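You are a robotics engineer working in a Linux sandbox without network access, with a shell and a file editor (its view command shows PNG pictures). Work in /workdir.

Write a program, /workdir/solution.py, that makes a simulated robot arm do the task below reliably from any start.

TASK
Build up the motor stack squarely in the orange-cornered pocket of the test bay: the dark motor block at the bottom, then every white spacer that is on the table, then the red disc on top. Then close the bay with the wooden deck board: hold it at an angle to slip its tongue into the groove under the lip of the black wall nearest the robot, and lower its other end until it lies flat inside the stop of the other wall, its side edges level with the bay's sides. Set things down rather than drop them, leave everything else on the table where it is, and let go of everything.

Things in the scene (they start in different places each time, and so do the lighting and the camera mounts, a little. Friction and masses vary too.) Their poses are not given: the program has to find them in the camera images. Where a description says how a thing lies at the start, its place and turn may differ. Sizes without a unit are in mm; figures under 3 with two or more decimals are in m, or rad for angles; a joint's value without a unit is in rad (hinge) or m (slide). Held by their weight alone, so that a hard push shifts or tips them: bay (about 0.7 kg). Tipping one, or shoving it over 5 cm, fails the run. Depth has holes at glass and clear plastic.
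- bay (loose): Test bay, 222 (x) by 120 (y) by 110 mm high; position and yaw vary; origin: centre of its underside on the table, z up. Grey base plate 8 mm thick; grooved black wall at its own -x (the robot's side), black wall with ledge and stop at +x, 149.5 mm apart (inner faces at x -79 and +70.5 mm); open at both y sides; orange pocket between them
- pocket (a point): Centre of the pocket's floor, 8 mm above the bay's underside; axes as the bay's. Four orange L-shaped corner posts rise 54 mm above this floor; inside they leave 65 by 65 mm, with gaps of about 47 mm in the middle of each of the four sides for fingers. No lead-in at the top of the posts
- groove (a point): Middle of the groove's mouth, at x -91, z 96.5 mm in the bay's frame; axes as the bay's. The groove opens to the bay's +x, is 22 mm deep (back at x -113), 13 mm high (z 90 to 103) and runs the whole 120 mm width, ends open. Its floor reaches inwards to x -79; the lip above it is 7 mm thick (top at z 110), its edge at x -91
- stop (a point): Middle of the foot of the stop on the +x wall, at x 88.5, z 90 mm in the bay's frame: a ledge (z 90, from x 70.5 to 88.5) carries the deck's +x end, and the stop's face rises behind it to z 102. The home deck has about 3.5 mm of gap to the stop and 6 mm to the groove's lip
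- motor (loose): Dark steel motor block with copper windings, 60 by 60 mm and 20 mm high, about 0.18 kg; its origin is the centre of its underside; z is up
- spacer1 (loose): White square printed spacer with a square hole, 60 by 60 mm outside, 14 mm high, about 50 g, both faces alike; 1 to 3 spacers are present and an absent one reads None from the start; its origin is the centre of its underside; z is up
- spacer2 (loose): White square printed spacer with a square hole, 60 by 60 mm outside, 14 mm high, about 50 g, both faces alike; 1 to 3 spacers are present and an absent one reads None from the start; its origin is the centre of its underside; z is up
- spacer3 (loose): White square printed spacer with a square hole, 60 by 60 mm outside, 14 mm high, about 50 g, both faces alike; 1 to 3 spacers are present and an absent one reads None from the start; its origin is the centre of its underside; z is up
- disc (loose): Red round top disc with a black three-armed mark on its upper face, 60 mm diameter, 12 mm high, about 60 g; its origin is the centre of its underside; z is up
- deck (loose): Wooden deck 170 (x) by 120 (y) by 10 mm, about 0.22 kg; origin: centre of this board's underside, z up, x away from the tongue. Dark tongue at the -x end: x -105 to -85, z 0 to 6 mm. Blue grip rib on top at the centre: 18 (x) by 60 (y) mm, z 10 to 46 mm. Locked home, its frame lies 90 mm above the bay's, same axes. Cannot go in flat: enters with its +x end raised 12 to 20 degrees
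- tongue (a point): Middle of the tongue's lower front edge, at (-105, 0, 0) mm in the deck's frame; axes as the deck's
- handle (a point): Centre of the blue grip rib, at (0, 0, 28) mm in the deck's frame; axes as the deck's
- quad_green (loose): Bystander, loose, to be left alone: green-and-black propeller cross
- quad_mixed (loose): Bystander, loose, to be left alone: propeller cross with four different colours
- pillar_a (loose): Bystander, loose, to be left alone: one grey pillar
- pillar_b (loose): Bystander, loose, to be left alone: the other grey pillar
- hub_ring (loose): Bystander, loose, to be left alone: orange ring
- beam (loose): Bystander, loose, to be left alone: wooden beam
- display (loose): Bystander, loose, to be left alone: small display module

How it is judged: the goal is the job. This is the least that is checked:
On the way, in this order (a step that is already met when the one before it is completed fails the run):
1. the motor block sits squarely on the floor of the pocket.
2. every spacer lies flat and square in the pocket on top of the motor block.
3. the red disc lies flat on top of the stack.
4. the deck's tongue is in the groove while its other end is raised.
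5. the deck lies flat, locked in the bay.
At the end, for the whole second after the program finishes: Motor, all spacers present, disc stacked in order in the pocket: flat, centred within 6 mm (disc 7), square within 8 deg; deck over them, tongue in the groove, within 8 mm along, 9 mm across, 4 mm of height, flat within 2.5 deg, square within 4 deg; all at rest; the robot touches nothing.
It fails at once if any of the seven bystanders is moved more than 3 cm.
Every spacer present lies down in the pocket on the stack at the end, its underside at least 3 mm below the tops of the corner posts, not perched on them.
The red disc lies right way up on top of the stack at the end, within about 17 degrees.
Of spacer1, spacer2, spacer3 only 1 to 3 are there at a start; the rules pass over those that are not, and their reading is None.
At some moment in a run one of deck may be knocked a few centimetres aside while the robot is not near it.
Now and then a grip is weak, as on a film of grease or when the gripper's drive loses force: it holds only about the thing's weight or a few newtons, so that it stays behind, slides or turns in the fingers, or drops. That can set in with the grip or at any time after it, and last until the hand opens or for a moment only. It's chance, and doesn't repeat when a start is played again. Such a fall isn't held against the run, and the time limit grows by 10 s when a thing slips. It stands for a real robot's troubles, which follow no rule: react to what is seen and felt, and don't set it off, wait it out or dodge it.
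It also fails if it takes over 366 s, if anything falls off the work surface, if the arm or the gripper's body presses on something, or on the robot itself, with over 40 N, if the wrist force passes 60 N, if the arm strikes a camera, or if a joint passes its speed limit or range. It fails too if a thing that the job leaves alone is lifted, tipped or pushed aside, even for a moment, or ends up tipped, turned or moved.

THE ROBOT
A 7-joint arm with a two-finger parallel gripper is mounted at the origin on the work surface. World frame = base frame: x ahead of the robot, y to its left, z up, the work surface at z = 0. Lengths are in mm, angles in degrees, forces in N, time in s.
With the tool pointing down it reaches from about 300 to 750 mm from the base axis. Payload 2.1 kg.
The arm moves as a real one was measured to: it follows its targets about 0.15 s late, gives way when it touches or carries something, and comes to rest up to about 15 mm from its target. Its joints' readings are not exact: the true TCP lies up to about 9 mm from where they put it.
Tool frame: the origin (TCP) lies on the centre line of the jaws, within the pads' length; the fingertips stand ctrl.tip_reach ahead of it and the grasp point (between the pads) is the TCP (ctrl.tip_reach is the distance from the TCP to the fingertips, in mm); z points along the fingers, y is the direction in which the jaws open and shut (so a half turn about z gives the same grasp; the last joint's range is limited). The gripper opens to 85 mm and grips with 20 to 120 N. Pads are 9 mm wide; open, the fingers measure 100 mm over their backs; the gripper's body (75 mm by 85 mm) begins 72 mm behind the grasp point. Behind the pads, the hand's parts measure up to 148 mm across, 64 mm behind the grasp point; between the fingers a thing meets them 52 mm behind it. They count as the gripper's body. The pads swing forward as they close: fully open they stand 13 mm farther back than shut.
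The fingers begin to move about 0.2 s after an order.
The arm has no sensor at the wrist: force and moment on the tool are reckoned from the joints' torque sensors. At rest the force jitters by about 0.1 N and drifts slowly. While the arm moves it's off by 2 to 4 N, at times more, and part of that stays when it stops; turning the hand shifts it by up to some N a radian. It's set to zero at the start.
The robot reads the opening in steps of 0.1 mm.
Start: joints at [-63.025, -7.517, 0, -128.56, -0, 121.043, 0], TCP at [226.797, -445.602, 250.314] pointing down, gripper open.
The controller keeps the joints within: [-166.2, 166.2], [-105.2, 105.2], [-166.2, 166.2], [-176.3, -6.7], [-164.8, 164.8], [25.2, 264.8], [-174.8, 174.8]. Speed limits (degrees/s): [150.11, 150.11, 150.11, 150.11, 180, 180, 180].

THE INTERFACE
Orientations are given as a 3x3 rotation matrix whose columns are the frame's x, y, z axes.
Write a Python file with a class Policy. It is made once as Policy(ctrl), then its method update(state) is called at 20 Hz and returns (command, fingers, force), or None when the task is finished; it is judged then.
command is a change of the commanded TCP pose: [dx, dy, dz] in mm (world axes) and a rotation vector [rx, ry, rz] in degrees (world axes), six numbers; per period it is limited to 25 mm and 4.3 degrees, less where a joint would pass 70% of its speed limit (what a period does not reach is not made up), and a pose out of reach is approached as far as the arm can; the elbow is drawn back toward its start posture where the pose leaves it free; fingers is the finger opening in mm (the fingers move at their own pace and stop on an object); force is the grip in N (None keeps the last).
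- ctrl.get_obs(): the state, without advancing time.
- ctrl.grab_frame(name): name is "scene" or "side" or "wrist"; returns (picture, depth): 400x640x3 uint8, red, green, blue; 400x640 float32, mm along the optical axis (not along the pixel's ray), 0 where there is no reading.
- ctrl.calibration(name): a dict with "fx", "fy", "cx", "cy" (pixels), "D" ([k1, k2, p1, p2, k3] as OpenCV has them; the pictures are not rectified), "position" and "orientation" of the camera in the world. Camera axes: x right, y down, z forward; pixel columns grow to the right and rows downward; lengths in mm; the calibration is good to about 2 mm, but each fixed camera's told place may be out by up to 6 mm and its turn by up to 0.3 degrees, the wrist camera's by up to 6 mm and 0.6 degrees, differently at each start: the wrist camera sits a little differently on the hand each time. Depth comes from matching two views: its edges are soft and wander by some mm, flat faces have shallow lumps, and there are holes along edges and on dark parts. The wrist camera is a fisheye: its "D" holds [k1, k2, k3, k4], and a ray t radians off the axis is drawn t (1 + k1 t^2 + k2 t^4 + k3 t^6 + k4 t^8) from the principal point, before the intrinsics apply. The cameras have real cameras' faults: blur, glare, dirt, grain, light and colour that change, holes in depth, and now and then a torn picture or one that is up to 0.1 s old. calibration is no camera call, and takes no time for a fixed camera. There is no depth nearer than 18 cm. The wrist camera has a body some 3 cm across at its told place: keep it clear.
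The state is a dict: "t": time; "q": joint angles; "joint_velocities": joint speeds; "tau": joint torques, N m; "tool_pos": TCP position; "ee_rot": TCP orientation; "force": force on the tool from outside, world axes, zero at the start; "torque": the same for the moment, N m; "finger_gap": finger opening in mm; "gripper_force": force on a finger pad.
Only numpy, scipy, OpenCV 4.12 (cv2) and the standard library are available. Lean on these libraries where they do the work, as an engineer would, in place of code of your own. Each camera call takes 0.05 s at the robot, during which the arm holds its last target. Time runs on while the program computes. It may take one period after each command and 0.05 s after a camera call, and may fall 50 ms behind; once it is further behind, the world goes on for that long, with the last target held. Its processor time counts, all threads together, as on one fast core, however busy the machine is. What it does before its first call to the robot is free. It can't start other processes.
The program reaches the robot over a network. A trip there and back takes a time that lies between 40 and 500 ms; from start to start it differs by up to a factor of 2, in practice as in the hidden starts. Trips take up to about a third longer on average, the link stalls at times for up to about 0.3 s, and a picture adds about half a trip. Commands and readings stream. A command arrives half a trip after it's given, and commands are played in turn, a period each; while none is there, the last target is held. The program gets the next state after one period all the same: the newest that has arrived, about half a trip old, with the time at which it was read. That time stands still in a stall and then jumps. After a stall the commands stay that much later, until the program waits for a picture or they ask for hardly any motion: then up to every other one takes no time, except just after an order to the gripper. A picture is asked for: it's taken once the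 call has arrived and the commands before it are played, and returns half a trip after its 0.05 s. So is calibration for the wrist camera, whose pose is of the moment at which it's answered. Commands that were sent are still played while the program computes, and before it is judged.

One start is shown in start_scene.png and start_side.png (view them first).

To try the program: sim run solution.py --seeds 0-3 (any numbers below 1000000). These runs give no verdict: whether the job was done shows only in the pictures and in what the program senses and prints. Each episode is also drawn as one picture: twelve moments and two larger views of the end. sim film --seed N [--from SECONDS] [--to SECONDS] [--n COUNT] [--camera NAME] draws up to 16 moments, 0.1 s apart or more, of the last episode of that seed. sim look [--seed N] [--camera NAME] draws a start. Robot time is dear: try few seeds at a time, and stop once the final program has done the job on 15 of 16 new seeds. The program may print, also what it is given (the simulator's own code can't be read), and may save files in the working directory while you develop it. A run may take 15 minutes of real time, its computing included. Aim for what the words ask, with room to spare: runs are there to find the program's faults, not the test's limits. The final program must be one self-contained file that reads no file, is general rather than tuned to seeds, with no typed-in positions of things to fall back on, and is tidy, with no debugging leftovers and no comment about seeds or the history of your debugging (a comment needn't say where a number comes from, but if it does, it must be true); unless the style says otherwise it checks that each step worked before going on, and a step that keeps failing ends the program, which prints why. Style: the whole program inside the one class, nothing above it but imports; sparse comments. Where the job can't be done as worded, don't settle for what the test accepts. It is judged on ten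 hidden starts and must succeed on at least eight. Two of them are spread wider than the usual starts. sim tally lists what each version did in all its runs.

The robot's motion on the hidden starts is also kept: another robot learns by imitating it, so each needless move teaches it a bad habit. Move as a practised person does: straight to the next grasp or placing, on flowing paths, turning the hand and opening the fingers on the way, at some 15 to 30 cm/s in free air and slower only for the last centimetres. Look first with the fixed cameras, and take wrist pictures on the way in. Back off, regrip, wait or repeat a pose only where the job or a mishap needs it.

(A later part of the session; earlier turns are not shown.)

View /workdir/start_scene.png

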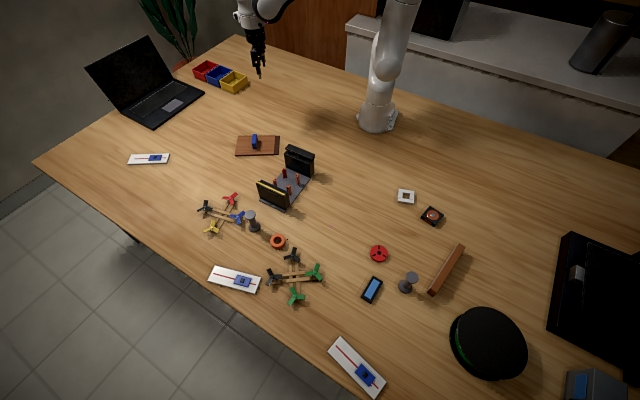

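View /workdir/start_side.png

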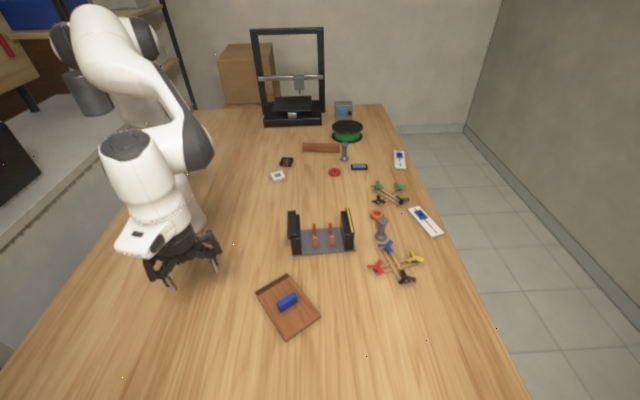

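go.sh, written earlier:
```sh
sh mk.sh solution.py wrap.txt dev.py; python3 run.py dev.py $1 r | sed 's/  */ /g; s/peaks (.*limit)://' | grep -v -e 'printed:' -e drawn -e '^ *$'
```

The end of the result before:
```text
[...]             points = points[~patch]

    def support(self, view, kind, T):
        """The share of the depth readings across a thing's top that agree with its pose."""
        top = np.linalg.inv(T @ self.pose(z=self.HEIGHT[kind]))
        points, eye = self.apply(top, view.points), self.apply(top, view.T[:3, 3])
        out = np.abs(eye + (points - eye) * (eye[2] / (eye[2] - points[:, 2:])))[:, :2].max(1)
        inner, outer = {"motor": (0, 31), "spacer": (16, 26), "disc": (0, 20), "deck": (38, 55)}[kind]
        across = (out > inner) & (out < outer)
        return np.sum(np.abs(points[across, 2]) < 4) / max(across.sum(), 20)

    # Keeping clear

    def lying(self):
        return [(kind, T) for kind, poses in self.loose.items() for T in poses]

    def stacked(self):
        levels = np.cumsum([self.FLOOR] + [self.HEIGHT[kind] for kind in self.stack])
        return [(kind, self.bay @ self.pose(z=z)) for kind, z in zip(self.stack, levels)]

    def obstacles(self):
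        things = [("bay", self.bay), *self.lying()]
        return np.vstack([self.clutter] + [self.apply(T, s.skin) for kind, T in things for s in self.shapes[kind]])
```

```bash
cd /workdir; python3 - <<'E'
from ed import edit
edit('solution.py','class Policy:\n','''class Policy:
    """Stacks the parts in the pocket and closes the bay. Steps are generators that yield once per period."""

''',"(5, 5, 4, 6, 15)","(5, 5, 3, 4, 15)",
'''                return

    def survey(self):
        views = self.fixed_views()
        self.loose = {kind: self.locate(views, kind)[:3 if kind == "spacer" else 1] for kind in self.HEIGHT}
        for kind, found in self.loose.items():
            if not found:
                raise self.Mishap(f"no {kind} in sight")
''','''                return
        print("The gripper's outline is unclear; using the wrist camera's told place.")

    def survey(self):
        for _ in range(3):
            views = self.fixed_views()
            self.loose = {kind: self.locate(views, kind)[:3 if kind == "spacer" else 1] for kind in self.HEIGHT}
            missing = [kind for kind, found in self.loose.items() if not found]
            if not missing:
                break
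        else:
            raise self.Mishap(f"no {' or '.join(missing)} in sight")
''','''            hits = []
            for frame, reach, tilt in [(self.bay @ self.pose(z=self.seat(kind)), 4, 0.3), (self.pose(*spot[:2]), 70, 0.1),
                                       *((T, 45, 1.0) for T in self.new_faces(view, kind, spot))]:
''','''            guesses = [(self.bay @ self.pose(z=self.seat(kind)), 4, 0.3), (self.pose(*spot[:2]), 70, 0.1)]
            guesses += [(T, 45, 1.0) for T in self.new_faces(view, kind, spot)]
            hits = []
            for frame, reach, tilt in guesses:
''',
'''        self.trail = [self.sent] * 14
        self.trim, self.slack, self.free = np.zeros(6), np.zeros(7), np.ones(6)
''','''        self.trail = [self.sent] * 14  # recent goals; the readings lag behind them
        self.trim, self.free = np.zeros(6), np.ones(6)  # integrated error, and the axes on which it may grow
        self.slack = np.zeros(7)  # the way each joint last turned
''',
'''        return T @ self.pose(z=self.TOOL_LENGTH), *(np.vstack([np.cross(axes, p - origins).T / 1000, axes.T]) for p in points)''','''        jacobians = [np.vstack([np.cross(axes, p - origins).T / 1000, axes.T]) for p in points]
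        return T @ self.pose(z=self.TOOL_LENGTH), *jacobians''',
'''colours=np.array([colour, in_glare or colour]), marks=np.reshape(marks, (-1, 7)),
                               normals=np.vstack([sides, (0, 0, 1), (0, 0, -1)]), offsets''','''marks=np.reshape(marks, (-1, 7)),
                               colours=np.array([colour, in_glare or colour]),
                               normals=np.vstack([sides, (0, 0, 1), (0, 0, -1)]),
                               offsets''',
"(0.35, 0.28, 0.3)), box(","(0.35, 0.28, 0.3)),\n                     box(",
"T=back @ view.T, gripper","T=back @ view.T,\n                                gripper",
'''                cv2.fillConvexPoly(drawing, np.round((flat - level)[:, :2] * 3 / cell + 3 * n + 1).astype(np.int32), colour.tolist())''','''                polygon = np.round((flat - level)[:, :2] * 3 / cell + 3 * n + 1).astype(np.int32)
                cv2.fillConvexPoly(drawing, polygon, colour.tolist())''',
'''        return marks[keep, :3], marks[keep, :3] + across[keep] @ T[:3, :3], ''','''        points = marks[keep, :3]
        return points, points + across[keep] @ T[:3, :3], ''',
"# Blur shifts an edge between bright and dark, and more so if the bright side is clipped: two more unknowns.","# Two more unknowns: how far blur, and a clipped bright side, shift an edge.")
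E
awk 'length>120{print FNR": "$0}' solution.py; python3 t1.py | head -2 && sim run solution.py --seeds 100-107 | sed 's/  */ /g; s/peaks (.*limit)://' | grep -v printed:
```

```text
646:             return [box(*span, *rest) for s in (-1, 1) for span in ((-30, 30, 13.2 * s, 30 * s), (13.2 * s, 30 * s, -13.2, 13.2))]
732:         return SimpleNamespace(image=image / colour, table=colour, lens=lens, T=fix @ T, fix=fix, points=self.apply(level, points), gripper=[])
839:         """Points on a thing's visible edges, a point just outside each, the colour steps to expect there and a weight."""
0 1.13 5413 ba(544,45,-11) mo(432,327,0) sp(320,322,50) sp(380,457,70) di(602,307,0) de(544,-384,-100)
1 1.2 6503 ba(502,-104,10) mo(627,160,9) sp(437,407,40) di(442,192,0) de(420,-436,-59)
seed 100: ran (47.11 s, 1.44 s of it while the program computed)
  {'wrist_N': 9.45, 'joint_speed': 0.53}
 The stack is built and the bay is closed.
seed 101: ran (70.79 s, 1.98 s of it while the program computed)
  {'wrist_N': 12.12, 'joint_speed': 0.54}
 The stack is built and the bay is closed.
seed 102: ran (65.53 s, 1.69 s of it while the program computed)
  {'wrist_N': 8.92, 'joint_speed': 0.39}
 The stack is built and the bay is closed.
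seed 103: ran (56.59 s, 1.28 s of it while the program computed)
  {'wrist_N': 8.71, 'joint_speed': 0.4}
 The stack is built and the bay is closed.
seed 104: ran (62.17 s, 2.21 s of it while the program computed)
  {'wrist_N': 10.84, 'joint_speed': 0.58}
 48 s: the deck slipped out of the fingers.
 The stack is built and the bay is closed.
seed 105: ran (79.76 s, 2.34 s of it while the program computed)
  {'wrist_N': 9.13, 'joint_speed': 0.43}
 11 s: the motor slipped out of the fingers.
 22 s: the motor does not look seated.
 57 s: the disc is not where it was seen.
 The stack is built and the bay is closed.
seed 106: ran (71.1 s, 1.62 s of it while the program computed)
  {'wrist_N': 12.81, 'joint_speed': 0.41}
 The stack is built and the bay is closed.
seed 107: ran (59.28 s, 1.82 s of it while the program computed)
  {'wrist_N': 8.87, 'joint_speed': 0.44}
 The stack is built and the bay is closed.
seed 100 drawn, picture: /workdir/pics/film_62_100.png
seed 101 drawn, picture: /workdir/pics/film_62_101.png
seed 102 drawn, picture: /workdir/pics/film_62_102.png
seed 103 drawn, picture: /workdir/pics/film_62_103.png
seed 104 drawn, picture: /workdir/pics/film_62_104.png
seed 105 drawn, picture: /workdir/pics/film_62_105.png
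seed 106 drawn, picture: /workdir/pics/film_62_106.png
seed 107 drawn, picture: /workdir/pics/film_62_107.png
8 run
```

```bash
cd /workdir; cat > ends.py <<'E'
import cv2,numpy as np,sys
from dbg import sheet
o=[]
for f in sys.argv[1:]:
    im=cv2.imread(f);a=cv2.resize(im[830:970,820:1030],(480,320),interpolation=cv2.INTER_CUBIC)
    b=np.hstack([cv2.resize(im[y+60:y+180,x+85:x+245],(240,180),interpolation=cv2.INTER_CUBIC) for x,y in ((0,0),(900,450))]);cv2.putText(a,f[-7:-4],(5,20),0,.7,(0,0,255),2);o.append(np.vstack([a,b]))
sheet(o,'pics/c.png')
E
python3 ends.py pics/film_62_*.png; sh go.sh 105; python3 show.py 105
```

View /workdir/pics/c.png

View /workdir/pics/a.png

```text
seed 105: ran (81.68 s, 3.38 s of it while the program computed)
  {'wrist_N': 12.67, 'joint_speed': 0.63}
 0 motor T 0.89 | B 0.58 (6.2 0.9 -0.9) H 0.56 (0.6 0.5) low -0.6 S 0.36 (-1.2 -0.3 8.0 -0.1) 14 s: the motor does not look seated.
 found [-1.9 0.7 8. 93. -0. -0. ] 
 17 spacer T 0.86 | B 0.63 (-0.2 1.3 0.5) H 0.70 (1.0 0.3) WEAK low -3.3 S 0.60 (0.8 -0.1 28.0 -0.3) 
 26 spacer T 1.00 32 s: the spacer slipped out of the fingers.
 found [-119.3 126.7 -0. 73.1 -0. 0. ] 
 36 spacer T 1.00 | B 0.62 (0.7 -0.8 0.1) H 0.67 (0.5 0.2) low 0.2 S 0.75 (0.1 0.4 42.0 0.2) 
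 46 spacer T 1.00 | B 0.63 (-0.0 -0.2 0.1) H 0.72 (-1.0 -0.1) low 0.0 S 0.62 (0.1 1.2 56.0 0.4) 
 57 disc T 0.30 59 s: the disc is not where it was seen.
 found [ 50.7 276.8 0.1 0.3 0. 0. ] 
 60 disc T 0.38 | B 0.61 (-0.2 0.0 -0.1) H 0.87 (1.4 0.6) low 0.1 S 0.64 (-0.8 0.4 70.0 -0.0) 
 68 deck T 0.51 | B 0.41 (-0.6 0.3 -0.0) H 0.81 (-1.5 2.7 -0.0 0.3 0.1 -0.8) low 1.4 | B 0.60 (1.3 0.1 -0.0) S 0.90 (-2.0 0.2 90.8 -0.3) The stack is built and the bay is closed.
1 run
```

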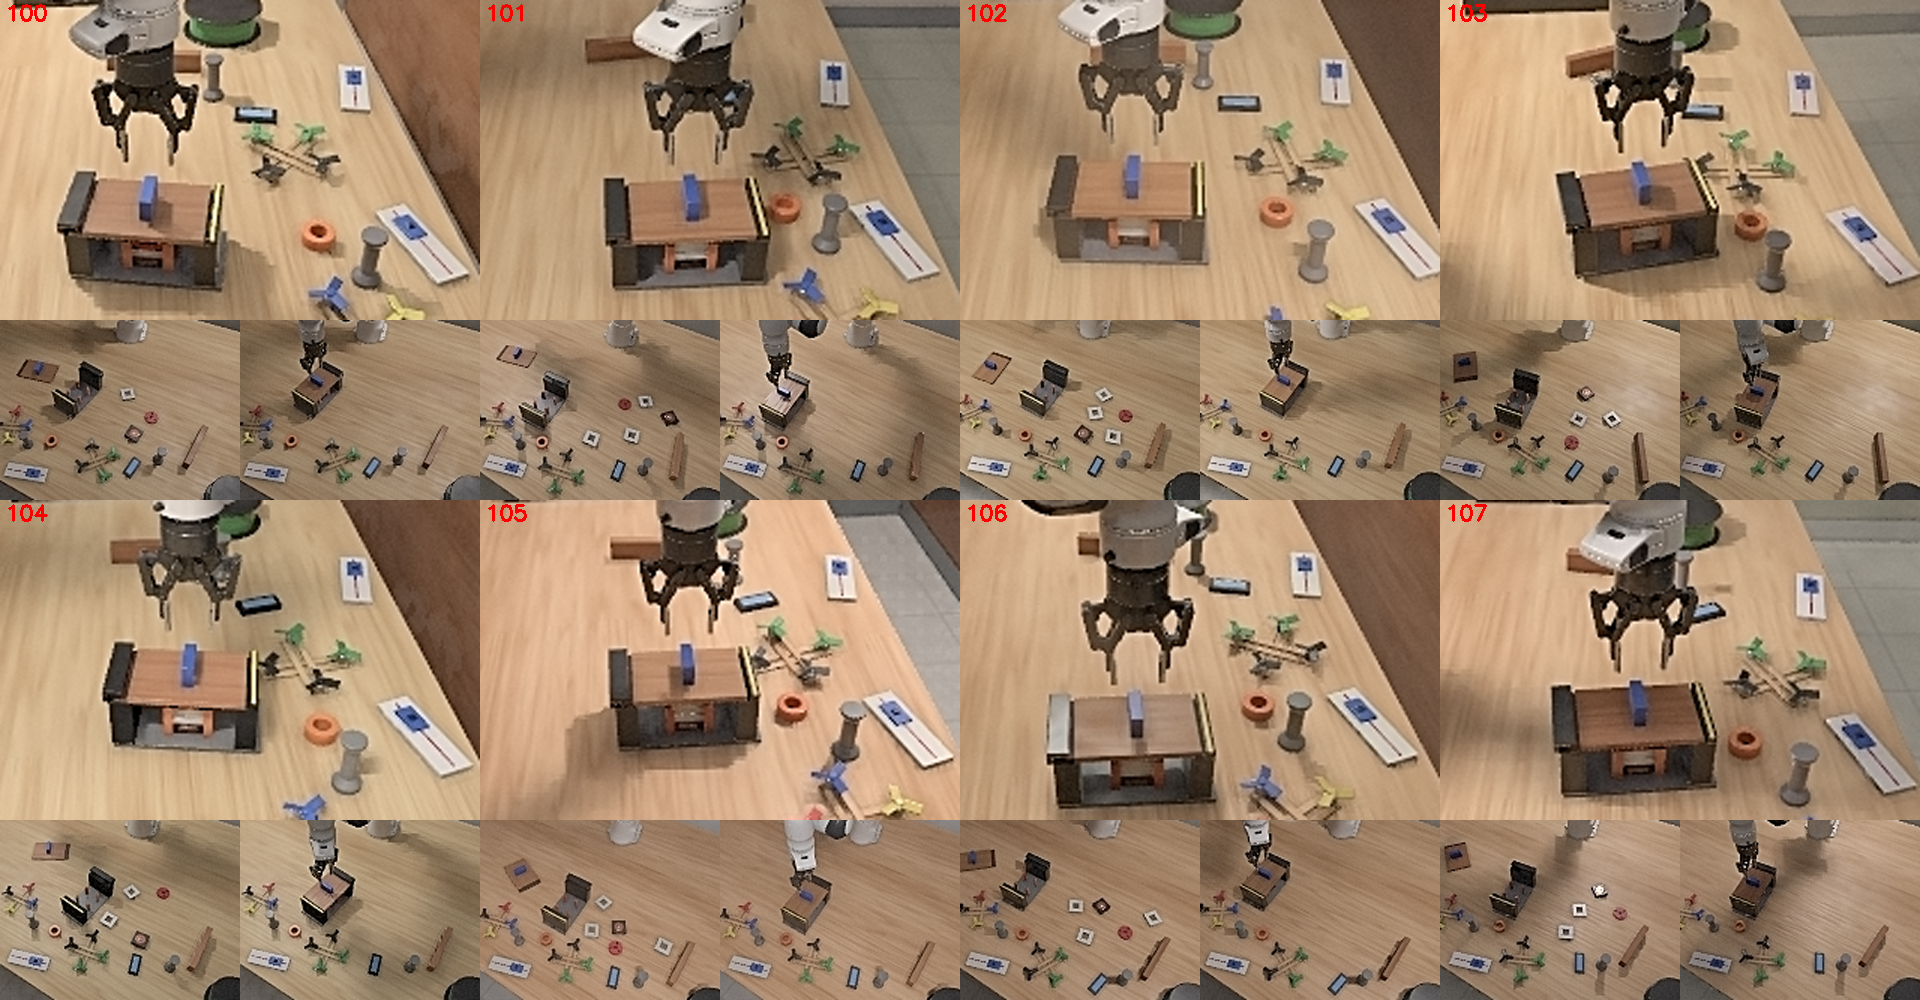

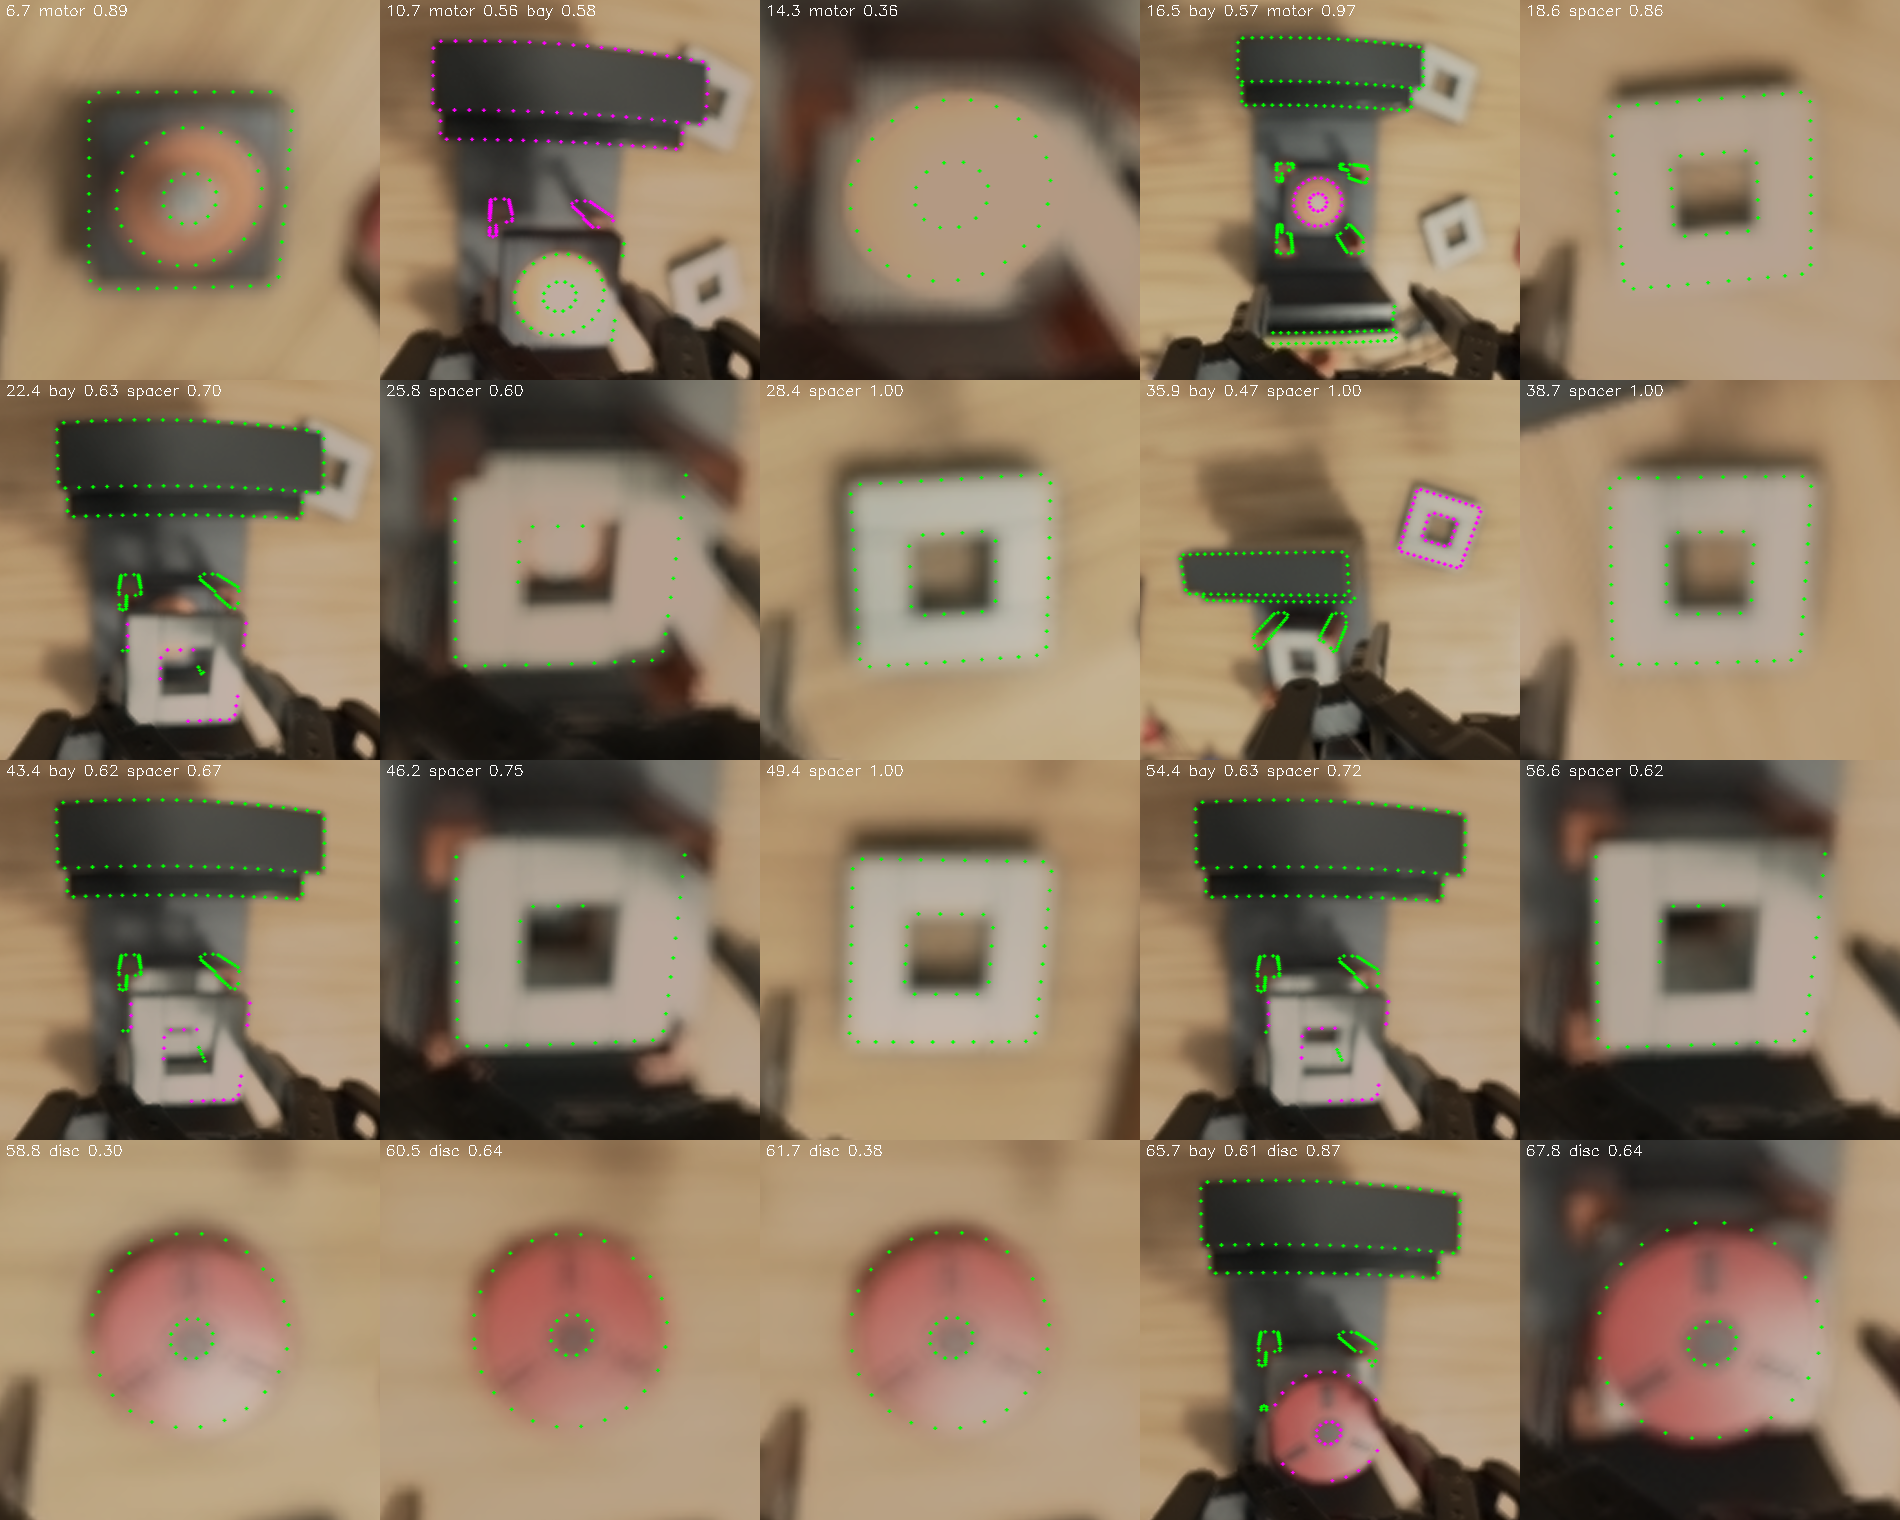

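```bash
cd /workdir; python3 - <<'E'
from ed import edit
edit('solution.py',"        return np.average((np.abs(miss)","        washed_out = clipped[:, np.abs(offsets) < 2.5].min(1) > 0.45\n        weight = weight * np.where(washed_out & (strength < 0.6), 0.15, 1)\n        return np.average((np.abs(miss)",
"        if seen > 0.45:\n            T = closer","        if seen > 0.45 or seen > 0.2 and self.support(view, kind, closer) > 0.8:\n            T = closer",
'''        seen, T = self.fit(view, kind, T, spread, self.surroundings(view))
        if seen < 0.4:
            raise self.Mishap(f"the {kind} has turned in the fingers")
        self.held, self.fix = np.linalg.inv(view.hand) @ T, view.fix
''','''        seen, T = self.fit(view, kind, T, spread, self.surroundings(view))
        self.fix = view.fix
        if seen > 0.4:
            self.held = np.linalg.inv(view.hand) @ T
        elif not self.regripped:
            raise self.Mishap(f"the {kind} seems to have turned in the fingers")
''',"self.carried, self.held, self.failed_yaws = None, None, []","self.carried, self.held = None, None\n        self.failed_yaws, self.regripped = [], False","home, self.failed_yaws = T, []","home, self.failed_yaws, self.regripped = T, [], False",
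"            if self.holding():\n                may","            self.regripped = self.holding()\n            if self.regripped:\n                may",
"drum(30, 0, 12, (0.95, 0.3, 0.42)), drum(6.7, 12, 12.2, black)]","drum(30, 0, 12, (0.95, 0.3, 0.42), True, (1.1, 0.8, 1.15)),\n                     drum(6.7, 12, 12.2, black, True, (0.8, 0.8, 1.1))]",
"        blue_rib, black_mark = centre[2] > 1.3 * centre[0], centre[0] < 0.9 * np.max(beside, axis=0)[0]\n","        blue_rib = centre[2] > 1.3 * centre[0]\n        black_mark = centre[0] - centre[1] < max(0.15, *(0.8 * (red - green) for red, green, _ in beside))\n",
'''            return [box(*span, *rest) for s in (-1, 1) for span in ((-30, 30, 13.2 * s, 30 * s), (13.2 * s, 30 * s, -13.2, 13.2))]''','''            return [box(*span, *rest) for s in (-1, 1)
                    for span in ((-30, 30, 13.2 * s, 30 * s), (13.2 * s, 30 * s, -13.2, 13.2))]''',
"fix=fix, points=","fix=fix,\n                               points=","the colour steps to expect there and a weight","the colour steps there and a weight")
E
python3 -c "
from dbg import *
from solution import *
P=Policy(None)
for v,k,T,oth,q,t,g in loadr(105)[1]:
  if .25<q<.72 and k!='bay':q2,T2=P.fit(v,k,T,(3,3,.3,3,.1,.1),oth,(3,2,1.5));print(round(t),k,'%d>%d'%(q*100,q2*100),round(P.support(v,k,T2),2),P.face_up(v,k,T2),end='; ')
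" && sim run solution.py --seeds 200-215 | sed 's/  */ /g; s/peaks (.*limit)://' | grep -v -e printed: -e drawn; python3 ends.py pics/film_*_20[0-7].png; cp pics/c.png pics/d.png;  python3 ends.py pics/film_*_20[89].png pics/film_*_21?.png
```

View /workdir/pics/d.png

View /workdir/pics/c.png

```text
11 motor 56>70 0.0 True; 14 motor 35>55 0.0 True; 22 spacer 69>72 0.0 True; 26 spacer 59>76 0.0 True; 43 spacer 67>75 0.0 True; 54 spacer 71>79 0.0 True; 57 spacer 61>69 0.0 True; 59 disc 29>71 1.0 True; 60 disc 58>65 1.0 True; 60 disc 64>65 1.0 True; 62 disc 38>47 1.0 True; 68 disc 63>74 0.0 True; 70 deck 51>51 0.99 True; seed 200: ran (44.47 s, 1.39 s of it while the program computed)
  {'wrist_N': 9.61, 'joint_speed': 0.47}
 The stack is built and the bay is closed.
seed 201: ran (48.59 s, 1.58 s of it while the program computed)
  {'wrist_N': 7.92, 'joint_speed': 0.51}
 The stack is built and the bay is closed.
seed 202: ran (59.59 s, 1.23 s of it while the program computed)
  {'wrist_N': 9.61, 'joint_speed': 0.61}
 The stack is built and the bay is closed.
seed 203: ran (67.87 s, 1.68 s of it while the program computed)
  {'wrist_N': 9.1, 'joint_speed': 0.4}
 The stack is built and the bay is closed.
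seed 204: ran (82.0 s, 2.28 s of it while the program computed)
  {'wrist_N': 15.11, 'joint_speed': 0.55}
 The disc caught 6 mm above its seat; lining up again.
 The disc caught 6 mm above its seat; lining up again.
 The disc caught 6 mm above its seat; lining up again.
 The disc caught 6 mm above its seat; lining up again.
 53 s: the disc does not go into the pocket.
 The stack is built and the bay is closed.
seed 205: ran (49.17 s, 1.83 s of it while the program computed)
  {'wrist_N': 13.3, 'joint_speed': 0.29}
 The stack is built and the bay is closed.
seed 206: ran (90.7 s, 2.17 s of it while the program computed)
  {'wrist_N': 10.74, 'joint_speed': 0.51}
 The disc caught 7 mm above its seat; lining up again.
 The disc caught 7 mm above its seat; lining up again.
 The disc caught 7 mm above its seat; lining up again.
 The disc caught 7 mm above its seat; lining up again.
 64 s: the disc does not go into the pocket.
 The stack is built and the bay is closed.
seed 207: ran (72.38 s, 2.36 s of it while the program computed)
  {'wrist_N': 13.94, 'joint_speed': 0.46}
 47 s: the deck does not lie down.
 The stack is built and the bay is closed.
seed 208: ran (74.82 s, 1.68 s of it while the program computed)
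  {'wrist_N': 9.21, 'joint_speed': 0.51}
 29 s: the spacer slipped out of the fingers.
 The stack is built and the bay is closed.
seed 209: ran (62.48 s, 1.47 s of it while the program computed)
  {'wrist_N': 9.17, 'joint_speed': 0.44}
 The stack is built and the bay is closed.
seed 210: ran (78.59 s, 2.17 s of it while the program computed)
  {'wrist_N': 11.15, 'joint_speed': 0.46}
 52 s: the deck seems to have turned in the fingers.
 The stack is built and the bay is closed.
seed 211: ran (62.07 s, 1.93 s of it while the program computed)
  {'wrist_N': 10.61, 'joint_speed': 0.52}
 10 s: the motor slipped out of the fingers.
 The stack is built and the bay is closed.
seed 212: ran (66.15 s, 1.65 s of it while the program computed)
  {'wrist_N': 12.73, 'joint_speed': 0.48}
 29 s: the spacer slipped out of the fingers.
 The stack is built and the bay is closed.
seed 213: ran (107.01 s, 3.01 s of it while the program computed)
  {'wrist_N': 11.16, 'joint_speed': 0.57}
 The motor caught 53 mm above its seat; lining up again.
 The motor caught 55 mm above its seat; lining up again.
 The motor caught 54 mm above its seat; lining up again.
 The motor caught 53 mm above its seat; lining up again.
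 18 s: the motor does not go into the pocket.
 The motor caught 53 mm above its seat; lining up again.
 The motor caught 54 mm above its seat; lining up again.
 The motor caught 55 mm above its seat; lining up again.
 The motor caught 53 mm above its seat; lining up again.
 38 s: the motor does not go into the pocket.
 The stack is built and the bay is closed.
seed 214: ran (44.65 s, 1.48 s of it while the program computed)
  {'wrist_N': 8.35, 'joint_speed': 0.47}
 The stack is built and the bay is closed.
seed 215: ran (65.03 s, 1.98 s of it while the program computed)
  {'wrist_N': 9.84, 'joint_speed': 0.55}
 51 s: the deck slipped out of the fingers.
 The stack is built and the bay is closed.
16 run
```

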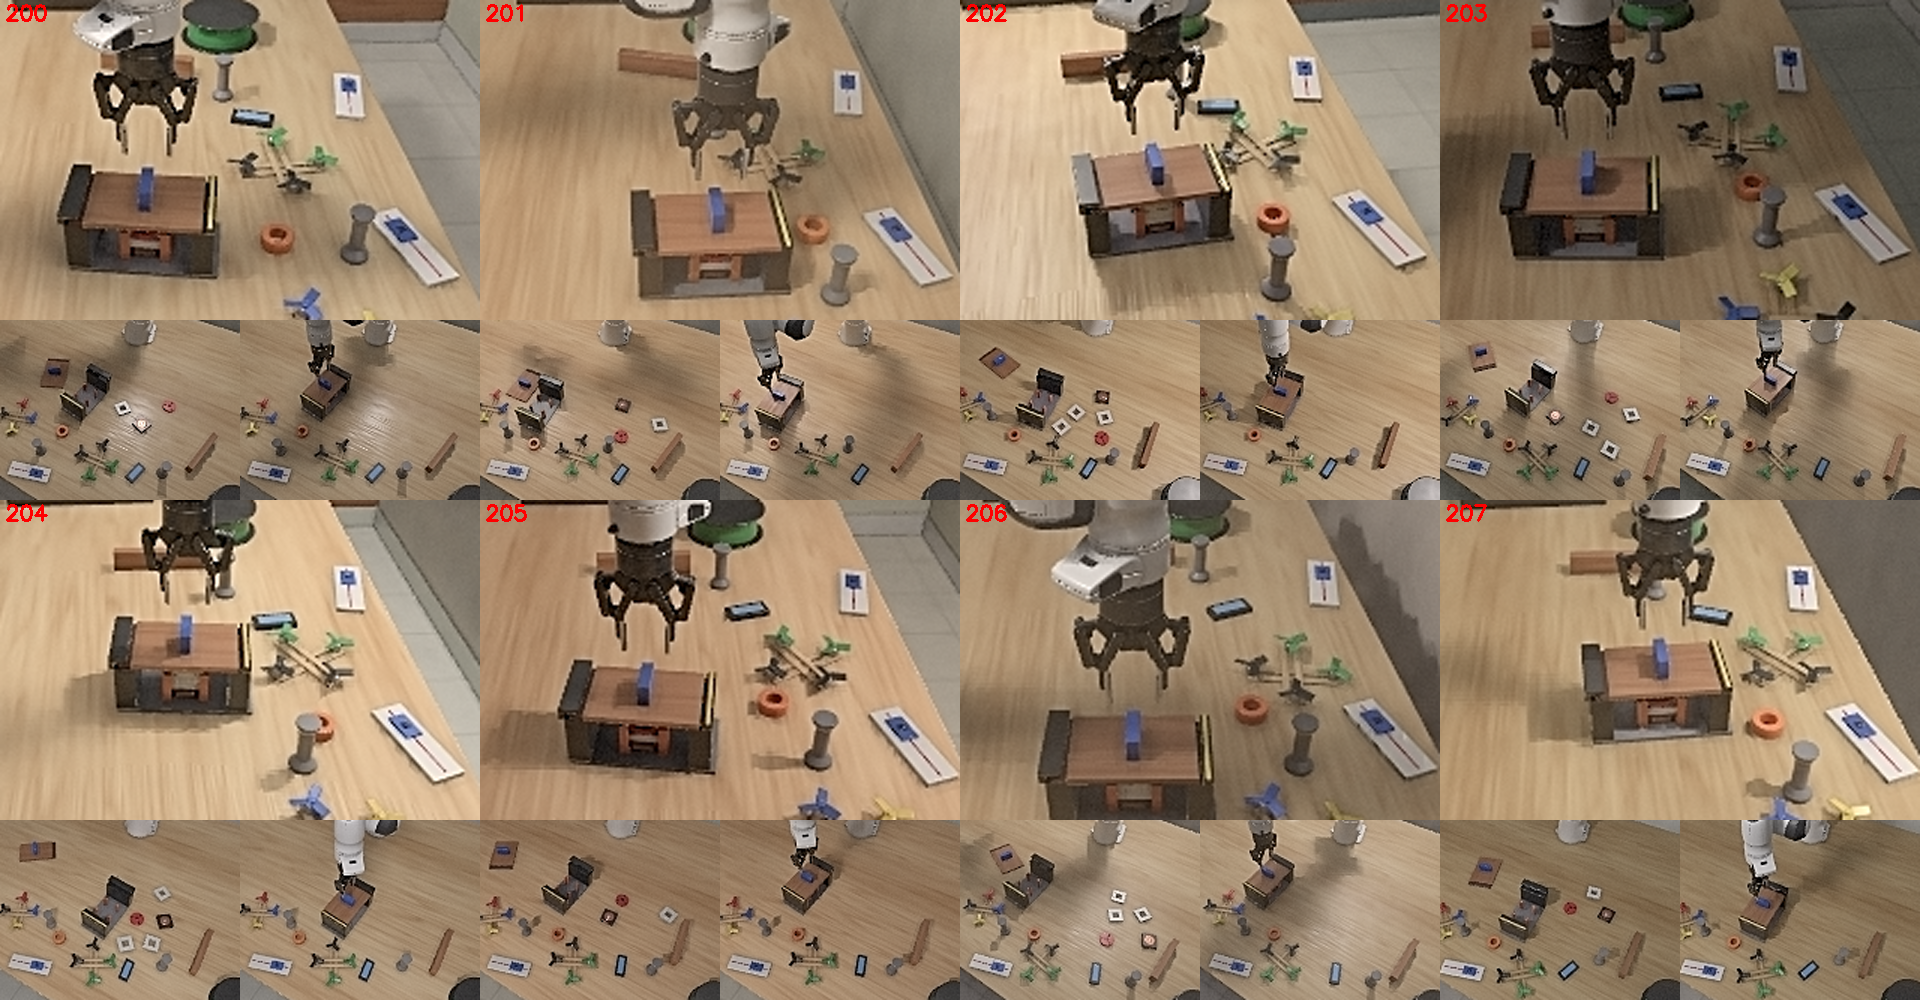

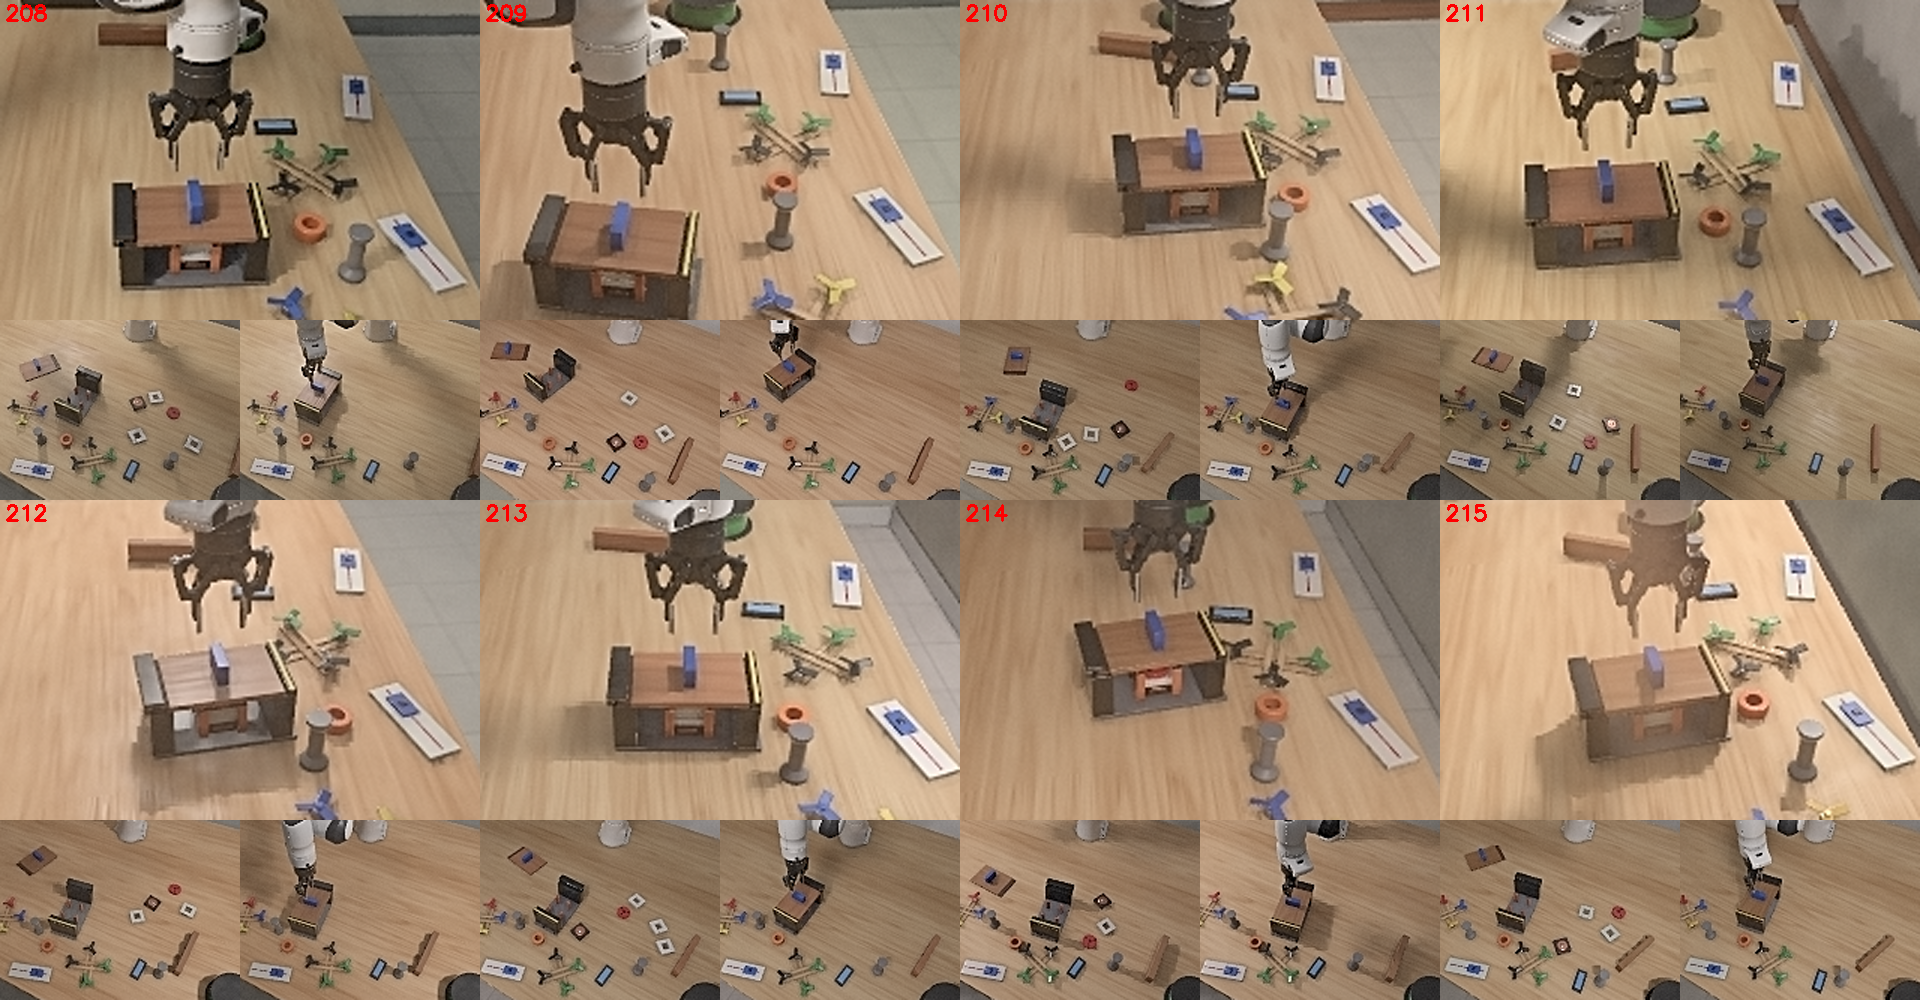

